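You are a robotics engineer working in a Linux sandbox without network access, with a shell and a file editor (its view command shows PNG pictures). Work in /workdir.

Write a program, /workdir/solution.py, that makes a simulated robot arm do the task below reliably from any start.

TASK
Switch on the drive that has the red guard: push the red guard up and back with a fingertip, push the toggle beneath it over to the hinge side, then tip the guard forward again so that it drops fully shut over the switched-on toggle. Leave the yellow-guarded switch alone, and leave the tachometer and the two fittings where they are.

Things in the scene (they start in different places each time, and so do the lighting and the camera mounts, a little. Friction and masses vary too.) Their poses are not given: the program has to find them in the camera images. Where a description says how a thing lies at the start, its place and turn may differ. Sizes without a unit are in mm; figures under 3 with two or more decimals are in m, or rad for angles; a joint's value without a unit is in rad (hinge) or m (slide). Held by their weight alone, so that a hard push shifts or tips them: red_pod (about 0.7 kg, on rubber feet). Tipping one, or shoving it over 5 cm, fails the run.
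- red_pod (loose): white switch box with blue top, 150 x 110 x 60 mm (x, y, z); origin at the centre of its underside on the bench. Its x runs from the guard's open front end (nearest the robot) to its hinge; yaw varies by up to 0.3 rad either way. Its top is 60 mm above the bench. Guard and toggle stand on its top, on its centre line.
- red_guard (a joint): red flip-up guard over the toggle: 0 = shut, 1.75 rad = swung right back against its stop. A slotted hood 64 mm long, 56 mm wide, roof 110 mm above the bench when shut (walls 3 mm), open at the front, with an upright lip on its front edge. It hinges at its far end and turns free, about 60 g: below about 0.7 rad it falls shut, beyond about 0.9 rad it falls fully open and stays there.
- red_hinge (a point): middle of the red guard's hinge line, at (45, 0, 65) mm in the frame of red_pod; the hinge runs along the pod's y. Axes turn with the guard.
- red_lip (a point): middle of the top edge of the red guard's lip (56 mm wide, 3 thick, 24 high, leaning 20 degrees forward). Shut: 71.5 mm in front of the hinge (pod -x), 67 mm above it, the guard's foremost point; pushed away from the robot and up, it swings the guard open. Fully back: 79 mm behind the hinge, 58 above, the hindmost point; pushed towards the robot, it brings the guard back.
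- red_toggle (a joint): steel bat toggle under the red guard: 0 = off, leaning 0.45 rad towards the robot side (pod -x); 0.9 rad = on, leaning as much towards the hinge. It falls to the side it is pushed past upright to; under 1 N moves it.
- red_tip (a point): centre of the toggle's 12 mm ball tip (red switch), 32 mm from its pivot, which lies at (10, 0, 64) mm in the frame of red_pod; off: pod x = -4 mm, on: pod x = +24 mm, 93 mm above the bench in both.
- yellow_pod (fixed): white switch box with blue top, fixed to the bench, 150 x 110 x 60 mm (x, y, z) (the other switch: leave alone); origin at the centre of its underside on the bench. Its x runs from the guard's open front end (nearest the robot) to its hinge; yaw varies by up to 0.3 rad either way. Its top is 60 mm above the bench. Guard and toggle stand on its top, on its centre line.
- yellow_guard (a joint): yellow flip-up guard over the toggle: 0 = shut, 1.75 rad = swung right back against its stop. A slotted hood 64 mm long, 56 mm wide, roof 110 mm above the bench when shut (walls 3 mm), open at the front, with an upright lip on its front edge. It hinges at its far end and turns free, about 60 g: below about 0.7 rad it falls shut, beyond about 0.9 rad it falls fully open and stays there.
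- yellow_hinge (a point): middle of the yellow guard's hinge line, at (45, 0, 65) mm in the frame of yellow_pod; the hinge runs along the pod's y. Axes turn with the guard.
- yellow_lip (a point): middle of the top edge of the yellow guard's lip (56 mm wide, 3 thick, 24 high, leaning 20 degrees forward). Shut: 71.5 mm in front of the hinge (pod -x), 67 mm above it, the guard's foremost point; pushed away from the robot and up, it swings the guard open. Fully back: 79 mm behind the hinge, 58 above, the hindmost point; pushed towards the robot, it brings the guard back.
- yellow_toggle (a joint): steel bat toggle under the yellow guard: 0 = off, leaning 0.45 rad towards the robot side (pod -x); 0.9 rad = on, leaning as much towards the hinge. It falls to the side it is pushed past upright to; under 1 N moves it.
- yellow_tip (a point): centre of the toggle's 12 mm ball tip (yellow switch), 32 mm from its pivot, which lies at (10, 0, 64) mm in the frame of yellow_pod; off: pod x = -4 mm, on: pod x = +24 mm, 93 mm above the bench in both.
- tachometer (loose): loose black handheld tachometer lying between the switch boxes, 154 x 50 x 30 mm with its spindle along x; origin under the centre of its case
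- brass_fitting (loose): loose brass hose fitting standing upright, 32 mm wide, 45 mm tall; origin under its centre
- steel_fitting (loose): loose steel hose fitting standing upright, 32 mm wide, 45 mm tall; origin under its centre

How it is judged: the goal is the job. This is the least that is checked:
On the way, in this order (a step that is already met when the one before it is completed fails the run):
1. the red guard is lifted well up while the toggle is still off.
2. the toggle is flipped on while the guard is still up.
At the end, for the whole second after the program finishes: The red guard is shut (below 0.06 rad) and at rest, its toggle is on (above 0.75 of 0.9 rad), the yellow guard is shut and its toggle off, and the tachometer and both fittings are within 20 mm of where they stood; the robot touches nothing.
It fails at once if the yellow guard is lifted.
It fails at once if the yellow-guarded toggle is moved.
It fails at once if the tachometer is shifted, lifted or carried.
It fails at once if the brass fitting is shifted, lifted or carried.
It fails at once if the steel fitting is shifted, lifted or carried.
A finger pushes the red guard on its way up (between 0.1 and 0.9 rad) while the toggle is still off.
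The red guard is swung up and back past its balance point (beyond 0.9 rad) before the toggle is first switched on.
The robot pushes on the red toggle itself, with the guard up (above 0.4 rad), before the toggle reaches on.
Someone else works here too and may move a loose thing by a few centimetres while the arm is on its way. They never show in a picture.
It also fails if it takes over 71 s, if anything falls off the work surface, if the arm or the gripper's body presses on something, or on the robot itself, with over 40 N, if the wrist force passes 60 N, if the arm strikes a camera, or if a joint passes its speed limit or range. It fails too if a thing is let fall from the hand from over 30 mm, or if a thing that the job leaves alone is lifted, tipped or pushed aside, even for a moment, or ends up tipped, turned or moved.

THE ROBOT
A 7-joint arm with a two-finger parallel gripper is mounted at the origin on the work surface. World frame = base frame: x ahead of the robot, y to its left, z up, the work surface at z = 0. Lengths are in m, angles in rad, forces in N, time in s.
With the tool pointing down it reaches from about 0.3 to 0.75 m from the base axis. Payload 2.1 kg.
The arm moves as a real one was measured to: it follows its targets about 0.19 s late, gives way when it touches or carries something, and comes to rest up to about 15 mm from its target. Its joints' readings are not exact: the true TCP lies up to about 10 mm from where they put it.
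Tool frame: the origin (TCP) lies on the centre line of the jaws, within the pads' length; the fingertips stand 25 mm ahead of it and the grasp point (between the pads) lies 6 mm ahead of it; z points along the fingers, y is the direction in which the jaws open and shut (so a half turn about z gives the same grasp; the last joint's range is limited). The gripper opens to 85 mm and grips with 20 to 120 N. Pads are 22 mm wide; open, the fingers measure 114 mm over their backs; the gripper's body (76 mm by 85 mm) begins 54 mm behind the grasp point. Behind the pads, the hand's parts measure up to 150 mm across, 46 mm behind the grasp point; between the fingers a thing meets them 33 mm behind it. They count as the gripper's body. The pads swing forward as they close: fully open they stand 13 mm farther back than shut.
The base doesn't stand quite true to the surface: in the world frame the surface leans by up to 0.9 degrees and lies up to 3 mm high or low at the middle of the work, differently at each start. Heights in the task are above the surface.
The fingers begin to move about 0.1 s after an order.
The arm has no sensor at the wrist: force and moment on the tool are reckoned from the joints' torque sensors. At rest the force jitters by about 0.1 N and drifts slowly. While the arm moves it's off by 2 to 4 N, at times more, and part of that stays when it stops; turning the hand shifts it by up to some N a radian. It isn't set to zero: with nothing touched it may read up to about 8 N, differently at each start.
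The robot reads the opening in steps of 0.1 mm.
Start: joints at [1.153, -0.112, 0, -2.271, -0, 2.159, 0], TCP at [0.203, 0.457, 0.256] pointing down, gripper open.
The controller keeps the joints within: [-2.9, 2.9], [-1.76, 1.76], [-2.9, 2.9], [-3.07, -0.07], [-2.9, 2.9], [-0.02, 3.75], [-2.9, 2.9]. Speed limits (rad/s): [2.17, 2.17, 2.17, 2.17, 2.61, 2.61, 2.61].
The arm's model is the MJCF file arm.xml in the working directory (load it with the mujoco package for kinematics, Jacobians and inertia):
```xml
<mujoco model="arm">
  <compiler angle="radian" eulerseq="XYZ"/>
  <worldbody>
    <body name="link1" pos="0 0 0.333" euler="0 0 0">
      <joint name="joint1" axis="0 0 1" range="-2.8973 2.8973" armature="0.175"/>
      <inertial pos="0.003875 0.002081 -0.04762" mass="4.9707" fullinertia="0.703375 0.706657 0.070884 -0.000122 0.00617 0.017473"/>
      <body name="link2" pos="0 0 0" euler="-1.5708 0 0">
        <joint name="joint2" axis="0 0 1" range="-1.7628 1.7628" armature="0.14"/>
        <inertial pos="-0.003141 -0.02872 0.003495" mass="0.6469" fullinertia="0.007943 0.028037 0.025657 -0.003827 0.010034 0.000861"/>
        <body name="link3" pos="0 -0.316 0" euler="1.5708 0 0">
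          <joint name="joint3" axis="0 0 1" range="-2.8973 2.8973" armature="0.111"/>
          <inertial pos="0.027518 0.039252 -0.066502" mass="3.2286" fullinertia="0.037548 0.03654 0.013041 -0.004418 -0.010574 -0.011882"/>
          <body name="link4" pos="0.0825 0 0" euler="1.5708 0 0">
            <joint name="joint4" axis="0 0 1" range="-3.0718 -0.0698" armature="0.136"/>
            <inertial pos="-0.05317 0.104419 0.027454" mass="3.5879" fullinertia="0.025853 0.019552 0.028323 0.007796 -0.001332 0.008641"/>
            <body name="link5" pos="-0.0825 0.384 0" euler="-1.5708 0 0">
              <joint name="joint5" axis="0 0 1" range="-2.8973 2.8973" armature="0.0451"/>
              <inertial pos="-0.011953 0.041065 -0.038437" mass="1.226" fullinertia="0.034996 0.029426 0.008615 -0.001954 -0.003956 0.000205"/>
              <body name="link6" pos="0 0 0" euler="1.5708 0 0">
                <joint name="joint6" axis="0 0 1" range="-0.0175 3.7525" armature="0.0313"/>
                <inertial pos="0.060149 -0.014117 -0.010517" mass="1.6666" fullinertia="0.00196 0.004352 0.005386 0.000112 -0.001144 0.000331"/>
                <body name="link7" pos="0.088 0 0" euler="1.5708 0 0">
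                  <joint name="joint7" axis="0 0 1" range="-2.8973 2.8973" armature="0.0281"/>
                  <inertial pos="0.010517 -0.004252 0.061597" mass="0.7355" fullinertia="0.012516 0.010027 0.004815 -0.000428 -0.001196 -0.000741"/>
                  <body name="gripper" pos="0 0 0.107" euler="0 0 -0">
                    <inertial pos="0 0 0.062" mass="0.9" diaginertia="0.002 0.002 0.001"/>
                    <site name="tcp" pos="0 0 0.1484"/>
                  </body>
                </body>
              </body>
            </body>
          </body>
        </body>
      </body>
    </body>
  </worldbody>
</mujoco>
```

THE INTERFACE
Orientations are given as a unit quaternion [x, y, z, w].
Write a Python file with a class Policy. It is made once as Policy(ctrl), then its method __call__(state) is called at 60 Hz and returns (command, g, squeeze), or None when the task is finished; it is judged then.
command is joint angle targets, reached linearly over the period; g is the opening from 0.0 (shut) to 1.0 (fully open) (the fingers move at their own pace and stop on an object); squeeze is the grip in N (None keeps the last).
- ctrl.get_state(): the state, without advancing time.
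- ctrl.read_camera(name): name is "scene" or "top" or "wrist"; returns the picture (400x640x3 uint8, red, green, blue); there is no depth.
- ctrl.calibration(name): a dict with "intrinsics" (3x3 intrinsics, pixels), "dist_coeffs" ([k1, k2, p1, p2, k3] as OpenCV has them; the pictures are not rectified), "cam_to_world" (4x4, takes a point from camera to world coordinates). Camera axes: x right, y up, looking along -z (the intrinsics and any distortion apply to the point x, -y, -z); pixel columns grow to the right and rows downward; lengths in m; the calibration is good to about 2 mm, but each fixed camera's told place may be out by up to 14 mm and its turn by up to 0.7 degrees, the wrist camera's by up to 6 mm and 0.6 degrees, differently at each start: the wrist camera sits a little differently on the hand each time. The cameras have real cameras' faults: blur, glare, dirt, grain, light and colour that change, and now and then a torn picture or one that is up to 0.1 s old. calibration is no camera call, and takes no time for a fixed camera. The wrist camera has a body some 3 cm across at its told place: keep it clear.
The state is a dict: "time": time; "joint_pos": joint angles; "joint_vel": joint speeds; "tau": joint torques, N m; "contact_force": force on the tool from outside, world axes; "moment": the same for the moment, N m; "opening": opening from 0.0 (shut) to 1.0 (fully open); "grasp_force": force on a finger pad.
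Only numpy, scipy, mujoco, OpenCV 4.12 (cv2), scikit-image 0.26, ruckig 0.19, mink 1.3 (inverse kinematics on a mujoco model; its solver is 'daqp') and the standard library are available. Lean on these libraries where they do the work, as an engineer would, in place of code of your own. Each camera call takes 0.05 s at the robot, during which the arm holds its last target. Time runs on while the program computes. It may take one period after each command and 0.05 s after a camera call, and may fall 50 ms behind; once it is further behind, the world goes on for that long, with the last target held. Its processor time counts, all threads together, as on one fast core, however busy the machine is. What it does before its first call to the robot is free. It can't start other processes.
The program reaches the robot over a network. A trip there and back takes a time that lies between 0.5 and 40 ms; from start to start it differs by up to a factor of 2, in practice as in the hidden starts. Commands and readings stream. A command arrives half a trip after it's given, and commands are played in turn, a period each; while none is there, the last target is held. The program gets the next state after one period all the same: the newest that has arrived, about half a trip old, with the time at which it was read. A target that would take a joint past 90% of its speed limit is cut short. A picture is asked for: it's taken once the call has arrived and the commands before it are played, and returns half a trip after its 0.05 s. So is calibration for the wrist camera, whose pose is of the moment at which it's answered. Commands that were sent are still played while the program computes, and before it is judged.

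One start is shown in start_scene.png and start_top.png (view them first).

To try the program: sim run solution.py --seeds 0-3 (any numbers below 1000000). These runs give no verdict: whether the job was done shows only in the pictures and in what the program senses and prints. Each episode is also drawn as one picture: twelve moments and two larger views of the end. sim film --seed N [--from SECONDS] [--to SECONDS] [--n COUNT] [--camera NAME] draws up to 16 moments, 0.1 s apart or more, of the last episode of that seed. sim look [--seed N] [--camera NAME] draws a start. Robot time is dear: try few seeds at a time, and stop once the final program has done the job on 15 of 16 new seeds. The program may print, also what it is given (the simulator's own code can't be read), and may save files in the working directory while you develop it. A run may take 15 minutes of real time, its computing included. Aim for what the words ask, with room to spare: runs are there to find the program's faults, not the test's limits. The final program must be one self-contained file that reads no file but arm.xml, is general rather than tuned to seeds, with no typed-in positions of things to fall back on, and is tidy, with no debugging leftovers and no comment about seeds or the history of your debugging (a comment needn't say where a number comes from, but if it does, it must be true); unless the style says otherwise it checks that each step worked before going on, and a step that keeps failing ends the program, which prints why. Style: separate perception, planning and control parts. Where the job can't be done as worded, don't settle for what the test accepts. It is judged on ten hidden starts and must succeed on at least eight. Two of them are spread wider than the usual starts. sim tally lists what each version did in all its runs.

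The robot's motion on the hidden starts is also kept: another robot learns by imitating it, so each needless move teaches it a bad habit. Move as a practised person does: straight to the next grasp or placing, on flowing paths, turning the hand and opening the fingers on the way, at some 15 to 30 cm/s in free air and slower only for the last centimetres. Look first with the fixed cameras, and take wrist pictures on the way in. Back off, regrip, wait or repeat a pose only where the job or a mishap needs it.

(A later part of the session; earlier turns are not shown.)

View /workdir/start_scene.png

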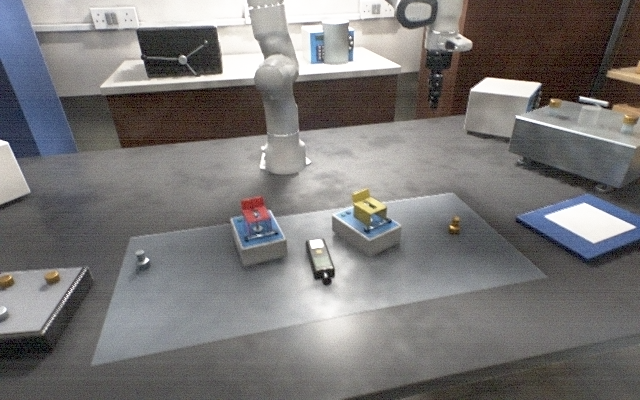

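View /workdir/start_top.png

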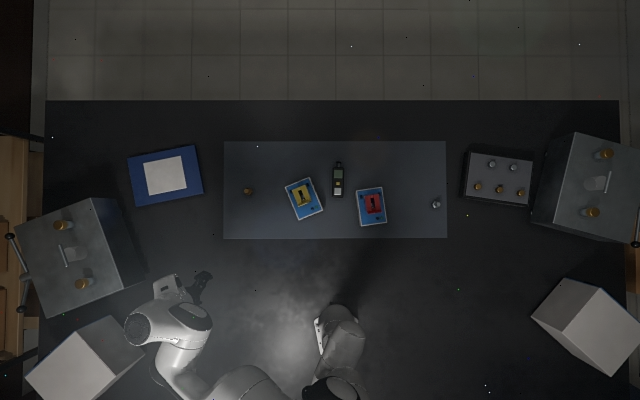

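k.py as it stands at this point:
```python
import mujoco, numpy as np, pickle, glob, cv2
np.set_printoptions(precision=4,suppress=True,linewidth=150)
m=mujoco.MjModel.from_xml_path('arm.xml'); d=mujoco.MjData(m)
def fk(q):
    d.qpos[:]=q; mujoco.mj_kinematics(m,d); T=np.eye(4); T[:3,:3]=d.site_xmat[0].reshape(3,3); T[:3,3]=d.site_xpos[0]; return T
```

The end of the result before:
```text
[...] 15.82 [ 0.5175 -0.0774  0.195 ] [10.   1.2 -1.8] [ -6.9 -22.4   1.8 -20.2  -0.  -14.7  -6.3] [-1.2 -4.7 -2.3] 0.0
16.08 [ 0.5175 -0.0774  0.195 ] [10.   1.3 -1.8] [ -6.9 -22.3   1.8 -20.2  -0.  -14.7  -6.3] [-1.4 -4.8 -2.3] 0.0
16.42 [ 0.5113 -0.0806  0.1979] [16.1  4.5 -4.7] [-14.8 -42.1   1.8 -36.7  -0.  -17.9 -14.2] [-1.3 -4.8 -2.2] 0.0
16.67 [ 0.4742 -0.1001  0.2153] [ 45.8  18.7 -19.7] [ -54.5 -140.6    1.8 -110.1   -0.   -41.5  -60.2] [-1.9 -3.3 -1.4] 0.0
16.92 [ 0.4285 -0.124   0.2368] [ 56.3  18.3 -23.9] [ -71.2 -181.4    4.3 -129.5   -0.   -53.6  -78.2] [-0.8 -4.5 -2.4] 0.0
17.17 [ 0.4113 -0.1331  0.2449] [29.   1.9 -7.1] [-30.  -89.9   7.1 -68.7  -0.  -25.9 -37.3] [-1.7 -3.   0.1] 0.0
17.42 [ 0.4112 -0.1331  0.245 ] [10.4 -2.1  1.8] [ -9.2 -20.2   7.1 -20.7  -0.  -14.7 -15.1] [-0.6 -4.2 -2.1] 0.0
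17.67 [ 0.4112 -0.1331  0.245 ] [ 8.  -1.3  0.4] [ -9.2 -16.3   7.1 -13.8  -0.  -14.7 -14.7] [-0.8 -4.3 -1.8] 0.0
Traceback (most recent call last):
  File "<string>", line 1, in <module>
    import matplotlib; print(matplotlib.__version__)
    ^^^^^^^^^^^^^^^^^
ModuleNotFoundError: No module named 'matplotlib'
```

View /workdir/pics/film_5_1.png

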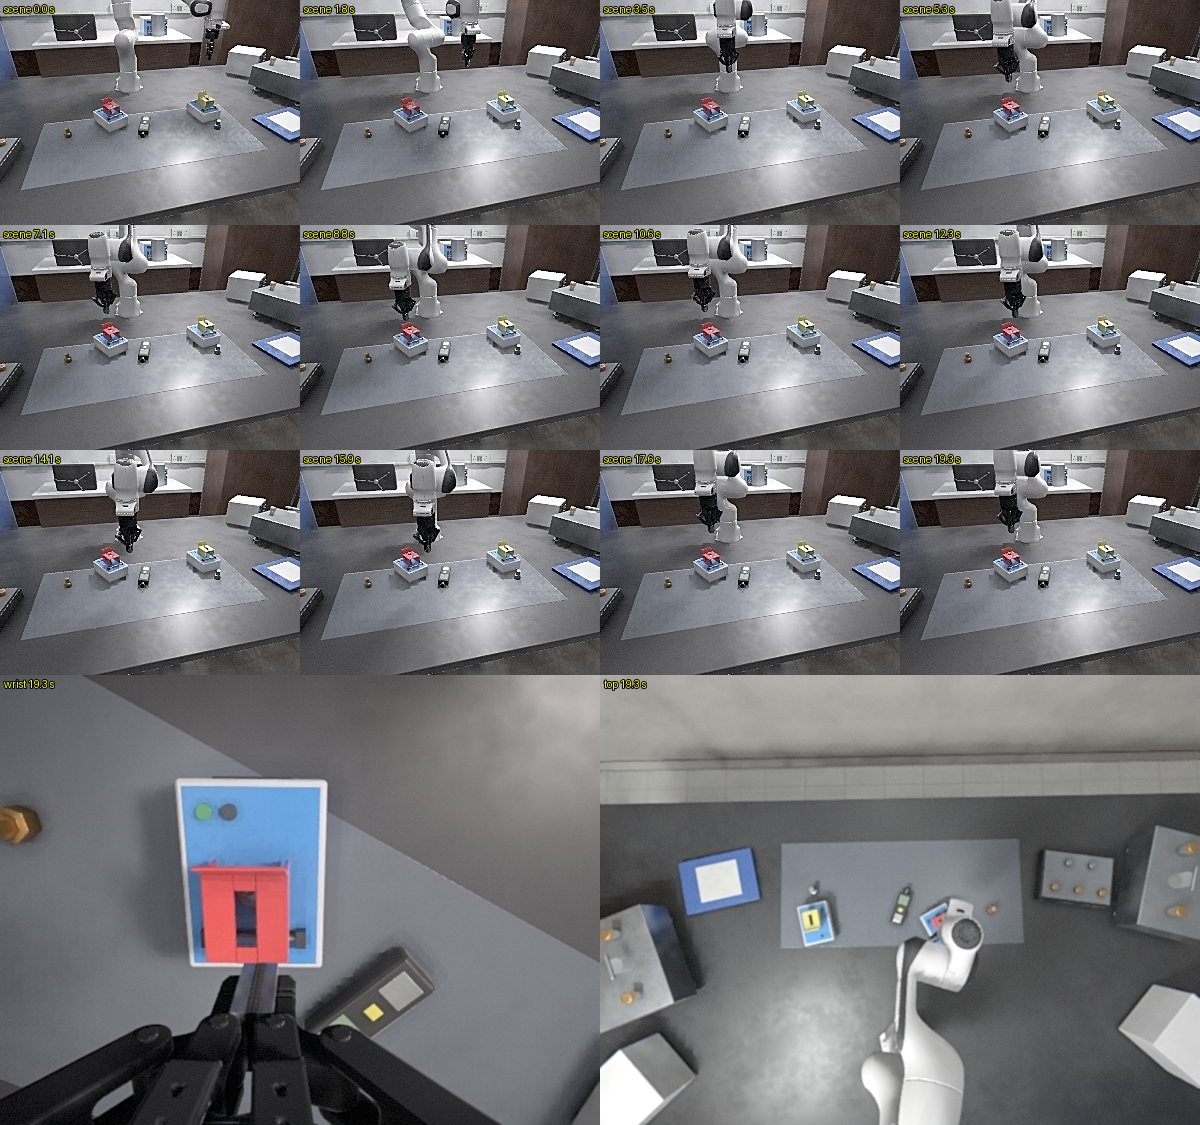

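```bash
cd /workdir; cat > fit.py <<'E'
from k import *
from scipy.optimize import least_squares
class Plant:
    def __init__(s,p,q):
        s.p=p; s.q=q.copy(); s.v=np.zeros(7); s.f=q.copy(); s.n=0; s.d=mujoco.MjData(m)
    def step(s,c,dt):
        p=s.p
        if s.n%6==0:
            s.d.qpos[:]=s.q; mujoco.mj_forward(m,s.d); J=np.zeros((6,7)); mujoco.mj_jacSite(m,s.d,J[:3],J[3:],0); s.M=np.zeros((7,7))
            for i in range(7): mujoco.mj_mulM(m,s.d,s.M[i],np.eye(7)[i])
            s.K=p[0]*np.diag([40,30,50,25,35,25,10])+J.T@np.diag([p[1]*400]*3+[p[2]*15]*3)@J
            s.D=p[3]*np.diag([4,6,5,5,3,2,1])+J.T@np.diag([p[4]*37]*3+[p[5]*2]*3)@J
        s.n+=1; s.f+=(c-s.f)*(1-np.exp(-dt/p[6]))
        v=s.v
        for _ in range(2):
            v=np.linalg.solve(s.M+dt*(s.D+np.diag(p[8:15]/np.sqrt(v**2+1e-6))),s.M@s.v+dt*s.K@(s.f-s.q))
        s.v=v; s.q=s.q+dt*v
if __name__=='__main__':
  for f in sorted(glob.glob('data/fly*')):
    L=pickle.load(open(f,'rb'))['log']
    t=np.array([s['time'] for s,_ in L]); q=np.array([s['joint_pos'] for s,_ in L]); c=np.array([c for _,c in L])
    T=np.arange(0,t[-1],1/120); Q=np.array([np.interp(T,t,x) for x in q.T]).T
    def res(x):
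        p=np.exp(x); C=np.array([np.interp(T-p[7],t,x) for x in c.T]).T; P=Plant(p,q[0]); o=[]
        for ci in C: o.append(P.q); P.step(ci,1/120)
        return (np.array(o)-Q)[::4].ravel()
    r=least_squares(res,np.log([1.01,1,1,1,1,1,.05,.05,.5,.8,.5,.8,.5,.4,.3]),diff_step=None,max_nfev=25)
    print(np.exp(r.x).round(3).tolist(),r.fun.reshape(-1,7).std(0))
E
OMP_NUM_THREADS=1 python fit.py
python -c "
from k import *
I=[]
for f in sorted(glob.glob('data/fly*')):
    D=pickle.load(open(f,'rb')); I.append(np.hstack([((D['pics'][i][0][240:340,230:360,::-1]/255.)**.55*255).astype('uint8') for i in (0,3,6)]))
cv2.imwrite('z.png',cv2.resize(np.vstack(I),None,fx=5,fy=5,interpolation=cv2.INTER_NEAREST))
c=D['wrist'][1]; X=np.linalg.inv(c['cam_to_world'])@fk(D['st']['joint_pos'])
P=np.array([[-.011,s*y,z] for y,z in ((.0425,.012),(.05,.012),(.0075,.025)) for s in (1,-1)])
print(cv2.projectPoints((P@X[:3,:3].T+X[:3,3])*[1,-1,-1],np.zeros(3),np.zeros(3),c['intrinsics'],c['dist_coeffs'])[0][:,0])
for im,c,s in D['pics']: print((np.linalg.inv(fk(s['joint_pos']))@c['cam_to_world'])[:3,3],s['opening'])
"
```

View /workdir/z.png

```text
[0.747, 0.951, 2.989, 0.903, 1.399, 3.853, 0.02, 0.048, 0.995, 1.098, 1.103, 0.438, 1.809, 0.844, 0.578] [0.0028 0.0025 0.0033 0.003  0.0003 0.0036 0.0023]
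[3.222, 2.555, 6.425, 3.479, 0.106, 4.331, 0.026, 0.12, 2.786, 1.752, 2.556, 1.575, 23.995, 3.073, 1.469] [0.0027 0.0037 0.0023 0.004  0.0002 0.0032 0.0018]
[[186.9331 259.8892]
 [400.147  260.0477]
 [168.3868 259.7993]
 [418.8696 259.9601]
 [277.9131 246.2636]
 [312.6962 246.2857]]
[-0.0769 -0.0104 -0.1162] 0.0
[-0.0769 -0.0104 -0.1162] 0.0
[-0.0769 -0.0104 -0.1162] 0.0
[-0.0769 -0.0104 -0.1162] 0.0
[-0.0769 -0.0104 -0.1162] 0.0
[-0.0769 -0.0104 -0.1162] 0.0
[-0.0769 -0.0104 -0.1162] 0.0
[-0.0769 -0.0104 -0.1162] 0.0
[-0.0769 -0.0104 -0.1162] 0.0
```

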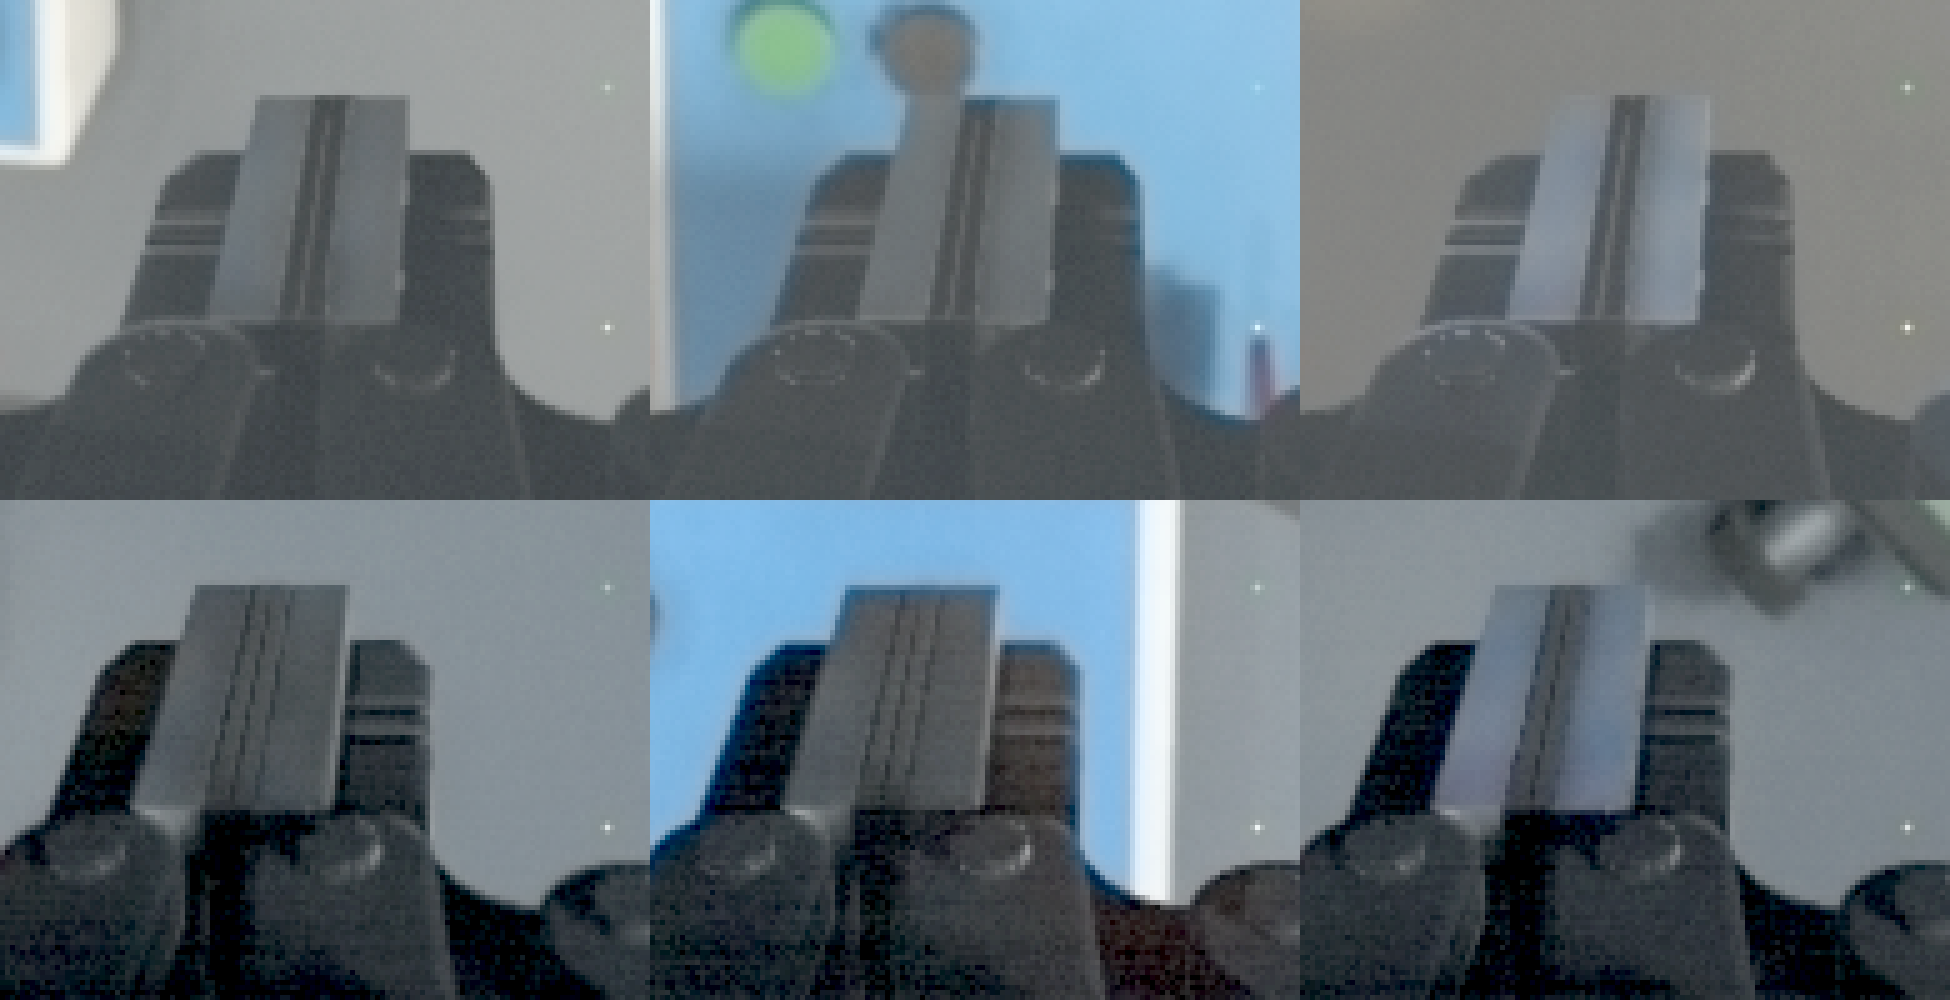

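```bash
cd /workdir; for s in $(seq 3 14); do p=$(sim look --seed $s --camera wrist | awk '{print $2}'); cp $p data/w_$s.png;  p=$(sim look --seed $s --camera top | awk '{print $2}'); cp $p data/t_$s.png; done; python -c "
from k import *
I=[]
for s in range(3,15):
    a=cv2.imread(f'data/w_{s}.png')
    for u in (187,400): cv2.circle(a,(u,260),2,(0,0,255),-1)
    I.append(a[200:])
cv2.imwrite('z0.png',np.vstack([np.hstack(I[i:i+3]) for i in (0,3,6,9)]))
I=[cv2.resize(cv2.imread(f'data/t_{s}.png')[110:280,180:490],None,fx=2,fy=2) for s in range(3,15)]
cv2.imwrite('z1.png',np.vstack([np.hstack(I[i:i+3]) for i in (0,3,6,9)]))
"
```

View /workdir/z0.png

View /workdir/z1.png

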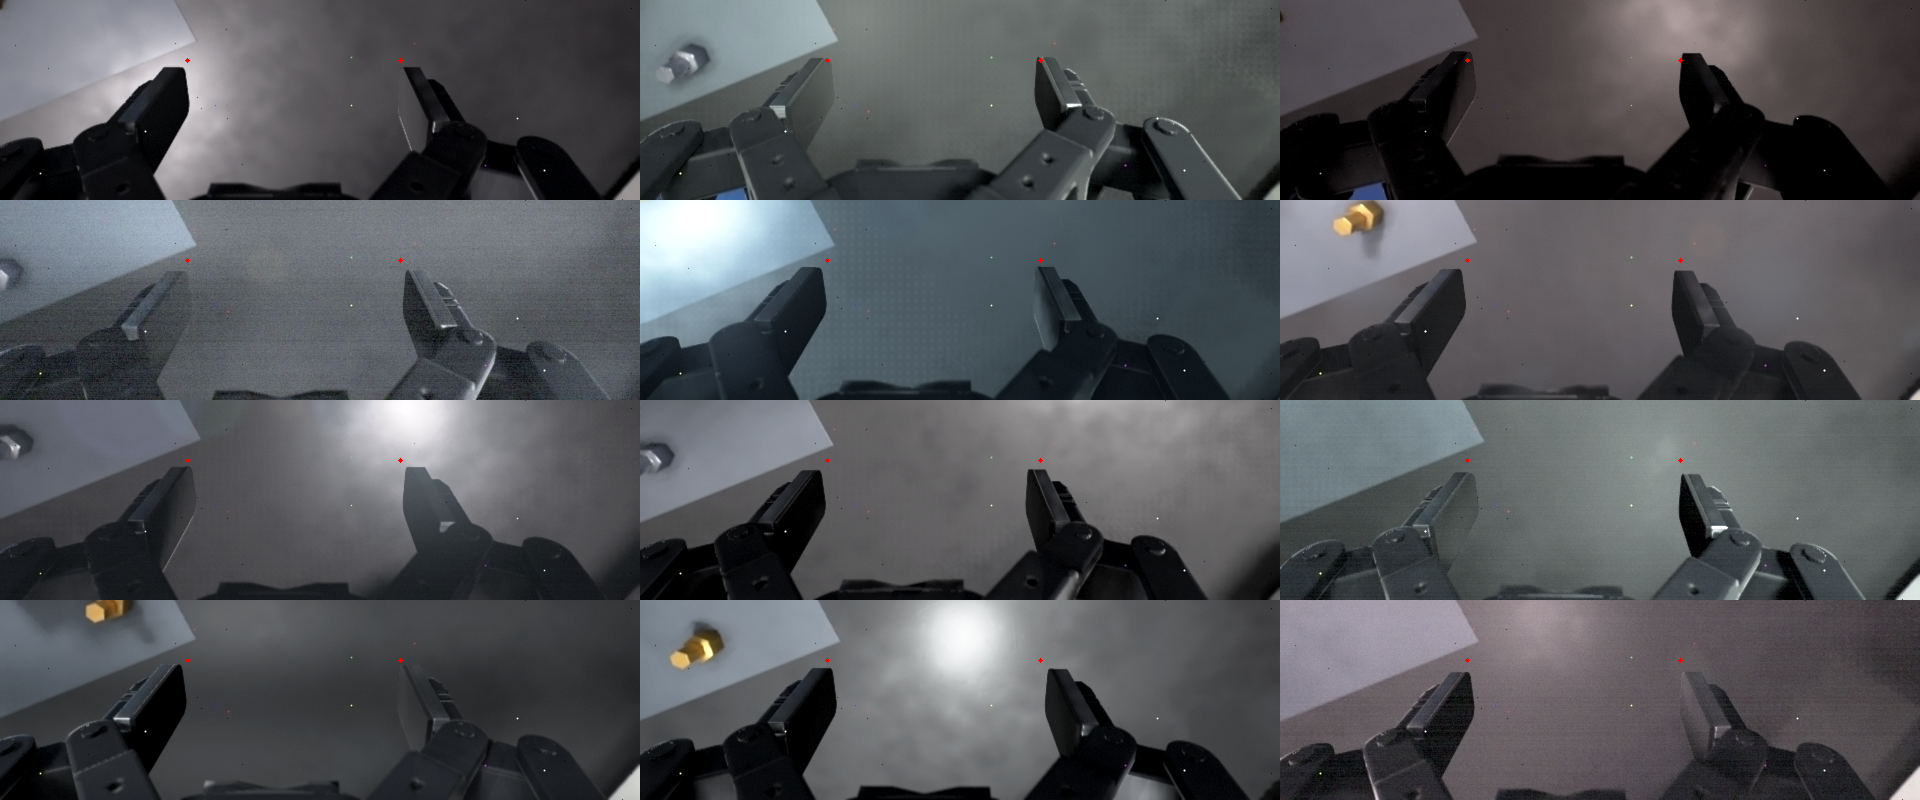

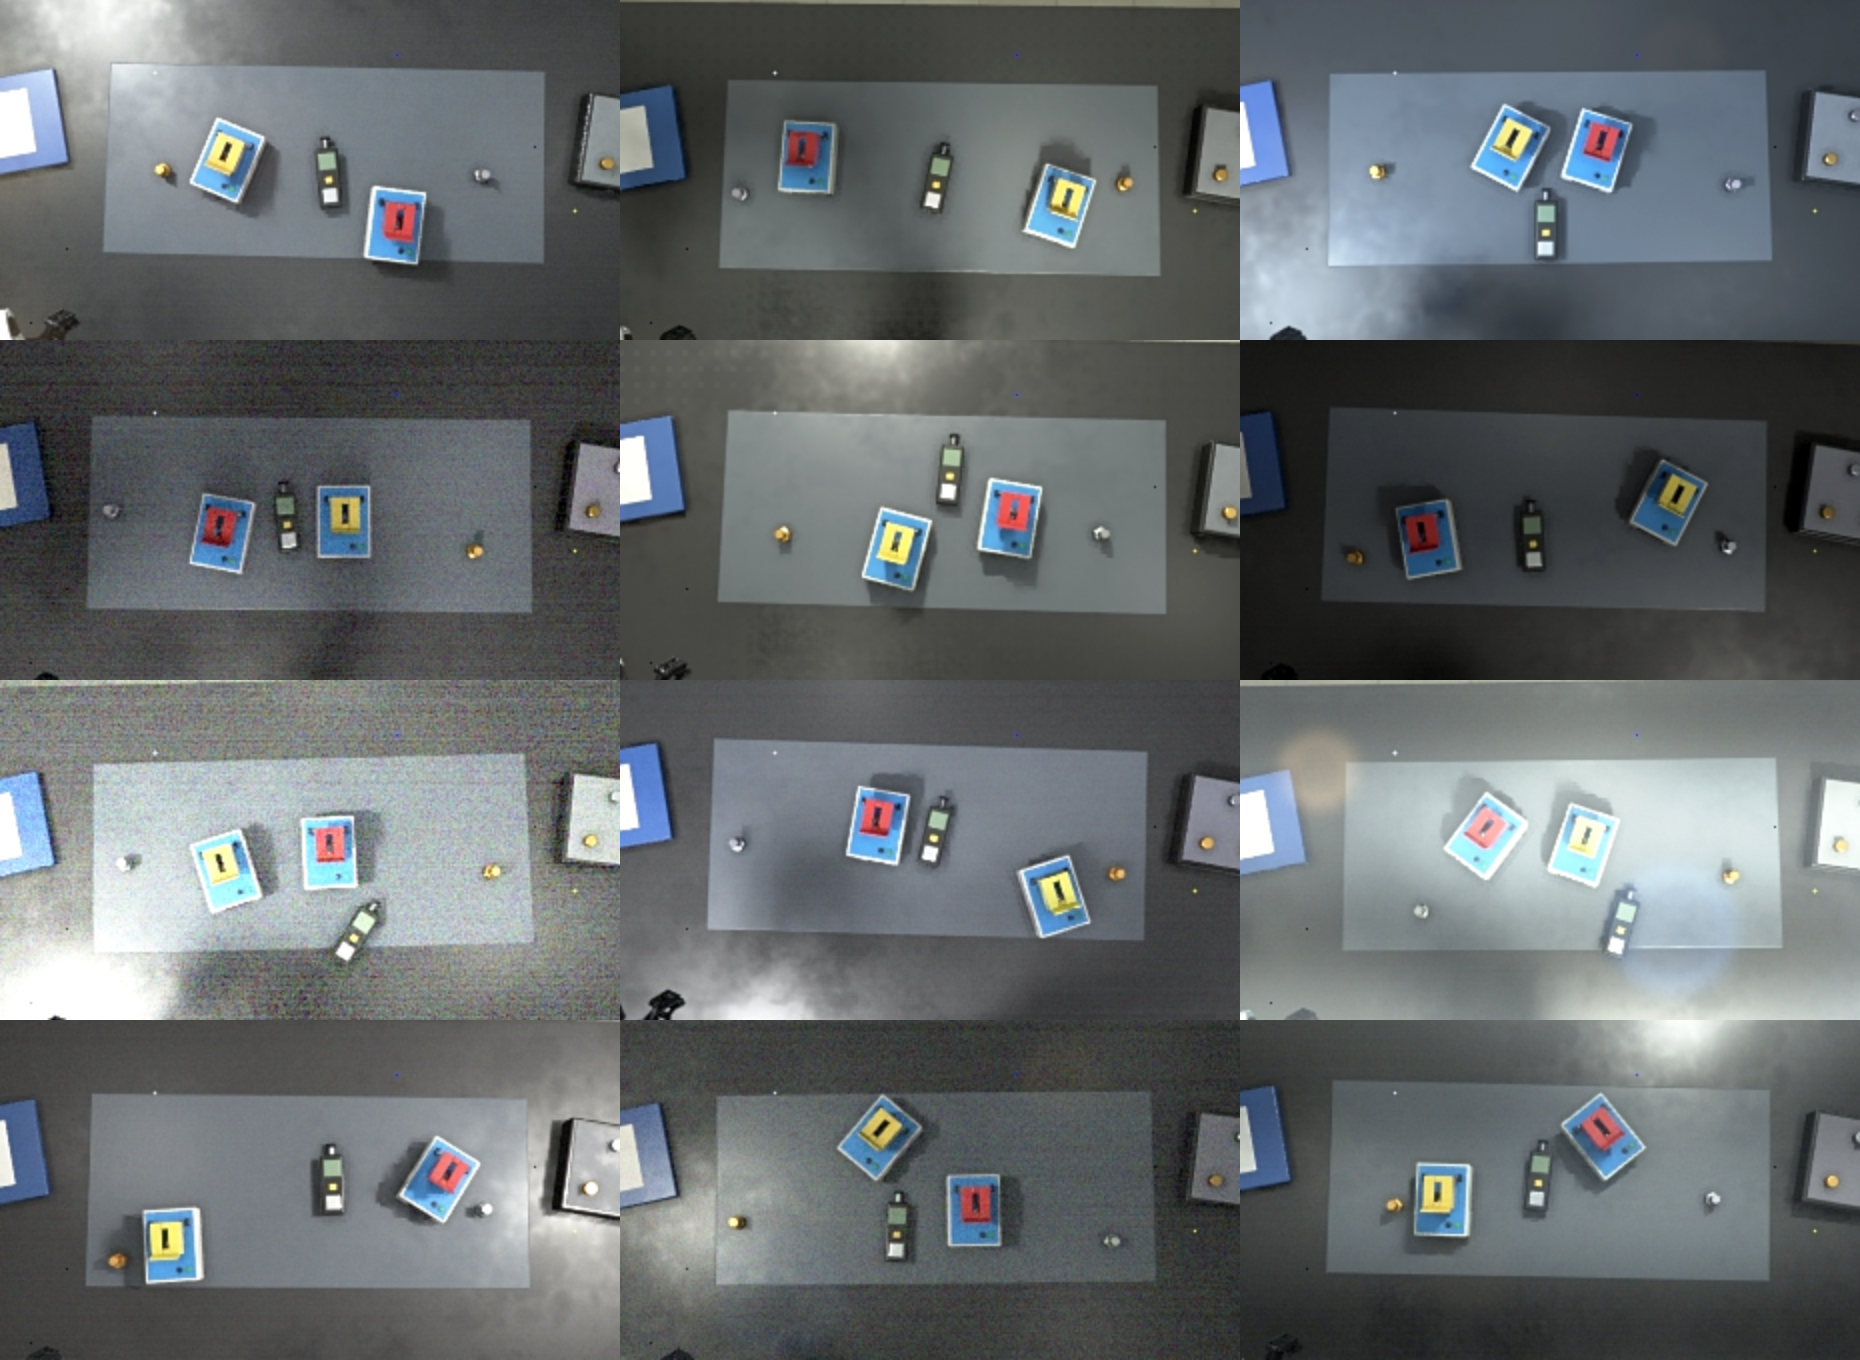

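```bash
cd /workdir; cat > p_head.py <<'E'
"""Open the red guard, switch on the toggle beneath it and drop the guard shut again.

The shut fingers are used as one fingertip, in three strokes along the red pod's centre line.
  Perception  finds the pod with a fixed camera, then follows it with the wrist camera, which
              also reads the guard and the toggle.
  Planning    lays out each stroke in the pod's frame as a smooth, timed path.
  Control     makes the soft, late arm follow that path.
  Policy      runs the strokes and checks each one's result on the way into the next.
Lengths are in m, angles in rad; a pod's pose is (x, y, z, yaw).
"""
from collections import deque
from dataclasses import dataclass

import cv2
import mink
import mujoco
import numpy as np
import ruckig
from scipy.interpolate import BSpline, make_interp_spline
from scipy.ndimage import gaussian_filter1d
from scipy.optimize import least_squares
from scipy.spatial.transform import Rotation

cv2.setNumThreads(1)

PERIOD = 1 / 60

# The hand, in the tool frame.
TIP_AHEAD = 0.025
TIP_AHEAD_OPEN = 0.012
PAD_HALF_WIDTH = 0.011
PAD_THICKNESS = 0.0066
JAW_HALF_OPENING = 0.0425

# A switch, in its pod's frame.
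POD_TOP = 0.060
BLUE_HALF = np.array([0.071, 0.051])
HINGE = np.array([0.045, 0.0, 0.065])
GUARD_HALF_WIDTH = 0.028
GUARD_OPEN = 1.75
BALL_OFF = np.array([-0.004, 0.0, 0.093])
BALL_ON = np.array([0.024, 0.0, 0.093])
BALL_RADIUS = 0.006

# Points of the shut guard, from its hinge.
ROOF_BACK = np.array([0.0, 0.0, 0.045])
ROOF_FRONT = np.array([-0.064, 0.0, 0.045])
LIP = np.array([-0.0715, 0.0, 0.067])


def on_guard(point, angle):
    """Where a point of the guard is in the pod's frame when the guard stands at an angle."""
    return HINGE + Rotation.from_rotvec([0, angle, 0]).apply(point)


def pod_to_world(pose, points):
    return Rotation.from_rotvec([0, 0, pose[3]]).apply(points) + pose[:3]


def world_to_pod(pose, points):
    return Rotation.from_rotvec([0, 0, -pose[3]]).apply(points - pose[:3])


# ---------------------------------------------------------------------------------------------
# Perception
# ---------------------------------------------------------------------------------------------

@dataclass
class View:
    """A picture, with the lens and the pose of the camera that took it."""
    image: np.ndarray
    lens: dict
    pose: np.ndarray

    def project(self, points):
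        local = (points - self.pose[:3, 3]) @ self.pose[:3, :3] * [1, -1, -1]
        pixels, _ = cv2.projectPoints(local.reshape(-1, 3), np.zeros(3), np.zeros(3),
                                      self.lens["intrinsics"], self.lens["dist_coeffs"])
        return pixels.reshape(*points.shape[:-1], 2).astype(np.float32)

    def colours(self, points):
        """The colours seen at a 2-D array of points; black outside the picture."""
        return sample(self.image, self.project(points)).astype(np.float32)


def sample(image, pixels):
    return cv2.remap(image, pixels, None, cv2.INTER_LINEAR)


def blueness(rgb):
    return np.maximum(rgb[..., 2] - rgb[..., 0], 0)


def redness(rgb):
    return np.maximum(rgb[..., 0] - rgb[..., 1] - abs(rgb[..., 1] - rgb[..., 2]), 0)


def yellowness(rgb):
    return np.maximum(np.minimum(rgb[..., 0], rgb[..., 1]) - rgb[..., 2], 0)


def level_grid(xs, ys, z):
    x, y = np.meshgrid(xs, ys, indexing="ij")
    return np.dstack([x, y, np.full_like(x, z)])


class PodFinder:
    """Rough pose of the red pod: the best match of a red roof over a blue top, seen from above."""
    CELL = 0.005
    HALF = 20
    YAWS = np.arange(-1.2, 1.21, 0.06)
    MIN_MATCH = 0.5

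    def __init__(self):
        ticks = np.arange(-self.HALF, self.HALF + 1) * self.CELL
        grid = level_grid(ticks, ticks, 0.0)
        front, back = HINGE[0] + LIP[0], HINGE[0]
        self.templates = []
        for yaw in self.YAWS:
            xy = world_to_pod(np.array([0, 0, 0, yaw]), grid.reshape(-1, 3))[:, :2]
            top = self._box(xy, BLUE_HALF)
            roof = self._box(xy - [(front + back) / 2, 0], [(back - front) / 2, GUARD_HALF_WIDTH])
            template = np.c_[top * (1 - roof), roof].reshape(len(ticks), len(ticks), 2)
            self.templates.append(template.astype(np.float32))

    def _box(self, xy, half):
        return np.clip((half - abs(xy)) / self.CELL + 0.5, 0, 1).prod(axis=1)

    def find(self, view, low, high):
        """Search between two corners (x, y); None if nothing there looks like the red pod."""
        margin = self.HALF * self.CELL
        xs, ys = (np.arange(a - margin, b + margin, self.CELL) for a, b in zip(low, high))
        top = view.colours(level_grid(xs, ys, POD_TOP))
        roof = view.colours(level_grid(xs, ys, HINGE[2] + ROOF_BACK[2]))
        plan = np.dstack([blueness(top), redness(roof) - yellowness(roof)])
        match = np.array([cv2.matchTemplate(plan, t, cv2.TM_CCOEFF_NORMED) for t in self.templates])
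        inner = slice(self.HALF, -self.HALF)
        match *= cv2.blur(plan[..., 1], (11, 11))[inner, inner] > 8
        k, i, j = np.unravel_index(match.argmax(), match.shape)
        if match[k, i, j] < self.MIN_MATCH:
            return None
        return np.array([xs[inner][i], ys[inner][j], 0.0, self.YAWS[k]])


class RimFitter:
    """Exact pose of a pod in a wrist picture, from the border of its blue top and white rim."""
    STEP = 0.0005
    TOLERANCE = 0.001

    def __init__(self):
        along = np.linspace(-0.9, 0.9, 24)
        sides = [(-1, 0), (1, 0), (0, -1), (0, 1)]
        self.normals = np.array([[a, b, 0.0] for a, b in sides for _ in along])
        unit = np.array([[a or s, b or s, 1] for a, b in sides for s in along])
        self.points = unit * np.r_[BLUE_HALF, POD_TOP]
        self.side = np.repeat(np.arange(4), len(along))

    def _border(self, view, pose, reach):
        """World points at which blue turns to white, and which model points they belong to."""
        offsets = np.arange(-reach - 0.004, reach + 0.004, self.STEP)
        lines = self.points[:, None] + offsets[:, None] * self.normals[:, None]
        rgb = view.colours(pod_to_world(pose, lines.reshape(-1, 3)).reshape(lines.shape))
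        rise = gaussian_filter1d(rgb.min(axis=2), 1.5, axis=1, order=1)
        blue = gaussian_filter1d(blueness(rgb) / (rgb[..., 2] + 20), 1.5, axis=1)
        fading = blue[:, :-10] - blue[:, 10:]
        score = rise[:, 5:-5] * np.maximum(fading, 0)
        best = score.max(axis=1)
        found = np.flatnonzero(best > max(0.2, 0.2 * np.percentile(best, 85)))
        window = score[found].argmax(axis=1)[:, None] + 5 + np.arange(-4, 5)
        weight = np.maximum(rise[found[:, None], window], 0) ** 2
        offset = (offsets[window] * weight).sum(axis=1) / weight.sum(axis=1)
        return pod_to_world(pose, self.points[found] + offset[:, None] * self.normals[found]), found

    def _misfit(self, pose, eye, rays, found):
        hits = eye + rays * ((pose[2] + POD_TOP - eye[2]) / rays[:, 2:])
        return ((world_to_pod(pose, hits) - self.points[found]) * self.normals[found]).sum(axis=1)

    def fit(self, view, pose):
        """Refine a pose; None unless both long sides and an end are seen and agree with it."""
        eye = view.pose[:3, 3]
        for reach in (0.014, 0.003):
            border, found = self._border(view, pose, reach)
            if len(found) < 24:
                return None
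            result = least_squares(self._misfit, pose, args=(eye, border - eye, found),
                                   loss="soft_l1", f_scale=0.0003, x_scale=[1, 1, 1, 10], max_nfev=20)
            pose = result.x
        good = abs(result.fun) < self.TOLERANCE
        front, back, right, left = np.bincount(self.side[found[good]], minlength=4)
        if good.mean() < 0.8 or min(right, left) < 5 or max(front, back) < 10 or abs(pose[2]) > 0.04:
            return None
        return pose


class WristMount:
    """The wrist camera's place on the hand, corrected by where it sees the finger pads' edges."""
    SPREAD = 0.008

    def __init__(self, lens, told):
        ticks = np.arange(-self.SPREAD, self.SPREAD + 1e-6, 0.0008)
        shifts = np.stack(np.meshgrid(ticks, ticks, ticks), axis=-1).reshape(-1, 3)
        self.shifts = shifts[np.linalg.norm(shifts, axis=1) <= self.SPREAD]
        self.votes = np.zeros(len(self.shifts))
        self.told = View(None, lens, told)
        self.pose = told.copy()
        self.outlines = {}

    def _outline(self, shut):
        """Pixels on the pads' outline for each trial shift, and the outline's normals there."""
        w, t = PAD_HALF_WIDTH, PAD_THICKNESS
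        if shut:
            corners = np.array([[-w, t, -0.012], [-w, t, 0], [-w, 0, 0]]) + [0, 0, TIP_AHEAD]
        else:
            corners = np.array([[-w, t, -0.012], [-w, t, 0], [-w, 0, 0], [w, 0, 0], [w, 0, -0.02]])
            corners += [0, JAW_HALF_OPENING, TIP_AHEAD_OPEN]
        edges = np.array([np.linspace(a, b, 6)[1:-1] * [1, side, 1]
                          for side in (1, -1) for a, b in zip(corners, corners[1:])])
        along = np.gradient(self.told.project(edges), axis=1).reshape(-1, 2)
        normals = along[:, ::-1] * [1, -1] / np.linalg.norm(along, axis=1, keepdims=True)
        return self.told.project(edges.reshape(-1, 3) - self.shifts[:, None]), normals

    def update(self, image, opening):
        if 0.005 < opening < 0.99:
            return
        shut = bool(opening < 0.5)
        if shut not in self.outlines:
            self.outlines[shut] = self._outline(shut)
        pixels, normals = self.outlines[shut]
        grey = cv2.GaussianBlur(cv2.cvtColor(image, cv2.COLOR_RGB2GRAY).astype(np.float32), (0, 0), 1.0)
        gradient = np.dstack([cv2.Sobel(grey, -1, 1, 0), cv2.Sobel(grey, -1, 0, 1)])
        across = abs((sample(gradient, pixels) * normals).sum(axis=2))
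        votes = np.sqrt(across).mean(axis=1)
        self.votes += votes / max(votes.max(), 1.0) * (0.15 if shut else 1.0)
        self.pose[:3, 3] = self.told.pose[:3, 3] + self.shifts[self.votes.argmax()]
E
cat > t1.py <<'E'
from k import *
from p_head import *
import time
F=PodFinder(); R=RimFitter()
D=pickle.load(open('data/start_13040.pkl','rb')); told=np.linalg.inv(fk(D['st']['joint_pos']))@D['wrist'][1]['cam_to_world']; lens=D['wrist'][1]
for f in sorted(glob.glob('data/start*')):
    E=pickle.load(open(f,'rb'))
    for n in ('top','scene'):
        t=time.process_time(); print(n,F.find(View(E[n][0],E[n][1],E[n][1]['cam_to_world']),(.25,-.5),(.8,.5)),time.process_time()-t)
I=[]
for s in range(3,15):
    a=cv2.imread(f'data/w_{s}.png'); t=time.process_time(); W=WristMount(lens,told); W.update(a[...,::-1].copy(),1.); t=time.process_time()-t
    print(s,F.find(View(cv2.imread(f'data/t_{s}.png')[...,::-1].copy(),D['top'][1],D['top'][1]['cam_to_world']),(.25,-.5),(.8,.5)),(W.pose-told)[:3,3]*1e3,t)
    b=cv2.resize(a,None,fx=3,fy=3)
    for p in W.outlines[False][0][W.votes.argmax()]: cv2.circle(b,tuple(np.int32(p*3+1.5)),1,(0,0,255),-1)
    I.append(np.hstack([b[720:1080,400:660],b[720:1080,1100:1360]]))
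cv2.imwrite('z0.png',np.vstack([np.hstack(I[i:i+3]) for i in (0,3,6,9)]))
for f in sorted(glob.glob('data/fly*')):
    E=pickle.load(open(f,'rb')); W=WristMount(lens,told); W.update(E['wrist'][0],1.); print((W.pose-told)[:3,3]*1e3,E['pod'])
    for im,c,s in E['pics']:
        t=time.process_time();W.update(im,0.); v=View(im,lens,fk(s['joint_pos'])@W.pose); xy=np.array(E['pod'][:2]); t1=time.process_time()
        p=F.find(v,xy-.08,xy+.08); t2=time.process_time(); r=R.fit(v,p if p is not None else np.r_[xy,0,E['pod'][2]]); t3=time.process_time()
        print((W.pose-told)[:3,3]*1e3,p,r,np.diff([t,t1,t2,t3]),end=' ')
        if r is not None:
            off=np.arange(-.003,.008,.0001); L=R.points[:,None]+off[:,None]*R.normals[:,None]
            g=np.median(v.colours(pod_to_world(r,L.reshape(-1,3)).reshape(L.shape)).min(2).reshape(4,24,-1),1); g=gaussian_filter1d(g,4,axis=1,order=1)
            print(off[g.argmax(1)]*1e3,off[g.argmin(1)]*1e3,end='')
        print()
E
python t1.py
```

View /workdir/z0.png

```text
top [ 0.59   0.195  0.    -0.12 ] 0.16869822
scene [ 0.545  0.2    0.    -0.06 ] 0.14821983400000005
top [0.615 0.205 0.    0.06 ] 0.16488802600000008
scene [0.595 0.205 0.    0.06 ] 0.139565218
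top [ 0.41  -0.135  0.     0.48 ] 0.16112323399999995
scene [ 0.44 -0.16  0.    0.54] 0.1465294130000001
3 [ 0.445 -0.175  0.    -0.12 ] [-0.8 -0.8  3.2] 0.09851747600000005
4 [ 0.595  0.255  0.    -0.12 ] [ 0.  -0.8 -2.4] 0.06272005800000002
5 [ 0.605 -0.1    0.    -0.3  ] [4.  0.8 0.8] 0.042732723000000306
6 [ 0.52  0.18  0.   -0.18] [-0.8  0.8  6.4] 0.06327615899999994
7 [ 0.545 -0.165  0.    -0.18 ] [-0.8 -2.4  3.2] 0.07219543599999989
8 [0.51 0.25 0.   0.18] [-2.4 -2.4  2.4] 0.05406037099999983
9 [ 0.56 -0.04  0.    0.  ] [0.  1.6 4.8] 0.03960092199999998
10 [ 0.62   0.105  0.    -0.18 ] [-4.8 -4.  -1.6] 0.042813701999999676
11 [ 0.595  0.135  0.    -0.66 ] [-4.8  0.8  1.6] 0.055252271999999714
12 [ 0.585 -0.27   0.    -0.6  ] [-4.  -4.8 -4. ] 0.04503506500000043
13 [ 0.52 -0.09  0.    0.  ] [-0.8  2.4  4. ] 0.040801601000000076
14 [ 0.675 -0.11   0.     0.66 ] [-3.2  0.8  2.4] 0.05667170400000021
[-4.8  0.   1.6] (0.6147509765625, 0.20202947998046875, np.float64(0.06248792495848247))
[-4.8  0.   1.6] [0.6098 0.207  0.     0.06  ] None [0.0203 0.0468 0.0143] 
[-4.8  0.   2.4] [0.6098 0.202  0.     0.    ] [ 0.6102  0.2043 -0.002   0.025 ] [0.0037 0.0427 0.01  ] [ 0.2  4.2 -0.  -0.1] [ 5.8 -0.7  4.3  4.8]
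[-4.8  0.   2.4] [0.6098 0.202  0.     0.    ] [ 0.6103  0.2029 -0.0014  0.023 ] [0.0033 0.0379 0.0098] [0.1 0.3 0.1 0.1] [ 5.2 -0.7  4.2  4.7]
[-4.8  0.   2.4] None [ 0.6105  0.2019 -0.0007  0.0203] [0.004  0.0406 0.0109] [-0.   1.   0.1  0.8] [ 5.5 -1.2  3.6  4.2]
[-4.8  0.   2.4] [0.6098 0.202  0.     0.06  ] [ 0.6108  0.203  -0.0013  0.0231] [0.0033 0.0377 0.0105] [0.1 0.2 0.3 0.1] [5.4 2.1 4.3 4.7]
[-4.8  0.   2.4] [0.6098 0.207  0.     0.    ] [ 0.6093  0.2058 -0.0001  0.0241] [0.0033 0.0408 0.0101] [ 0.3  0.2 -0.2 -0.4] [4.8 3.8 3.7 4.3]
[-5.6  0.8  0.8] None [ 0.6054  0.2078 -0.0006  0.0265] [0.0032 0.0391 0.0122] [-3. -0. -3. -3.] [-3.   5.1 -3.  -3. ]
[-5.6  0.8  0.8] [0.6098 0.207  0.     0.06  ] [ 0.606   0.2072 -0.0006  0.0259] [0.0041 0.0363 0.0096] [-3.   0.1  0.1  0.1] [-3.   4.8  4.1  4.5]
[-5.6  0.8  0.8] [0.6098 0.202  0.     0.    ] [ 0.6091  0.2045 -0.0004  0.0263] [0.0042 0.043  0.0123] [ 0.2  1.4 -0.1 -0.1] [5.1 4.9 4.1 4.6]
[-3.2 -4.8  2.4] (0.41119778442382815, -0.13313131713867188, np.float64(0.4829697897451318))
[-3.2 -4.8  2.4] [ 0.4312 -0.1531  0.      0.48  ] [ 0.4297 -0.1563  0.0009  0.4581] [0.0237 0.051  0.0115] [ 0.1  5.6 -2.4 -0.1] [ 5.8 -2.4  4.4  5.5]
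[-3.2 -4.8  2.4] [ 0.4312 -0.1531  0.      0.48  ] [ 0.4312 -0.1554 -0.0005  0.4598] [0.0029 0.0421 0.0087] [-0.   3.4  0.2 -0. ] [5.4 1.8 3.7 5. ]
[-4.  -4.8  1.6] None None [0.0029 0.0398 0.0032] 
[-4.  -4.8  1.6] None None [0.0034 0.0406 0.0034] 
[-4.  -4.8  1.6] None None [0.0036 0.043  0.0029] 
[-4.  -4.8  1.6] [ 0.4312 -0.1531  0.      0.48  ] [ 0.4288 -0.1539  0.0004  0.4584] [0.0035 0.0429 0.0104] [ 0.1  0.4  0.1 -0.1] [4.9 4.  3.8 4.8]
[-4.  -4.8  1.6] None None [0.0037 0.0437 0.0028] 
[-4.  -4.8  1.6] [ 0.4462 -0.1381  0.     -1.14  ] None [0.0031 0.039  0.0029] 
[-4.  -4.8  1.6] [ 0.4312 -0.1531  0.      0.48  ] [ 0.43   -0.1544 -0.0001  0.4588] [0.0031 0.0442 0.0115] [ 0.1  0.7  0.1 -0.1] [5.3 3.9 3.9 4.8]
```

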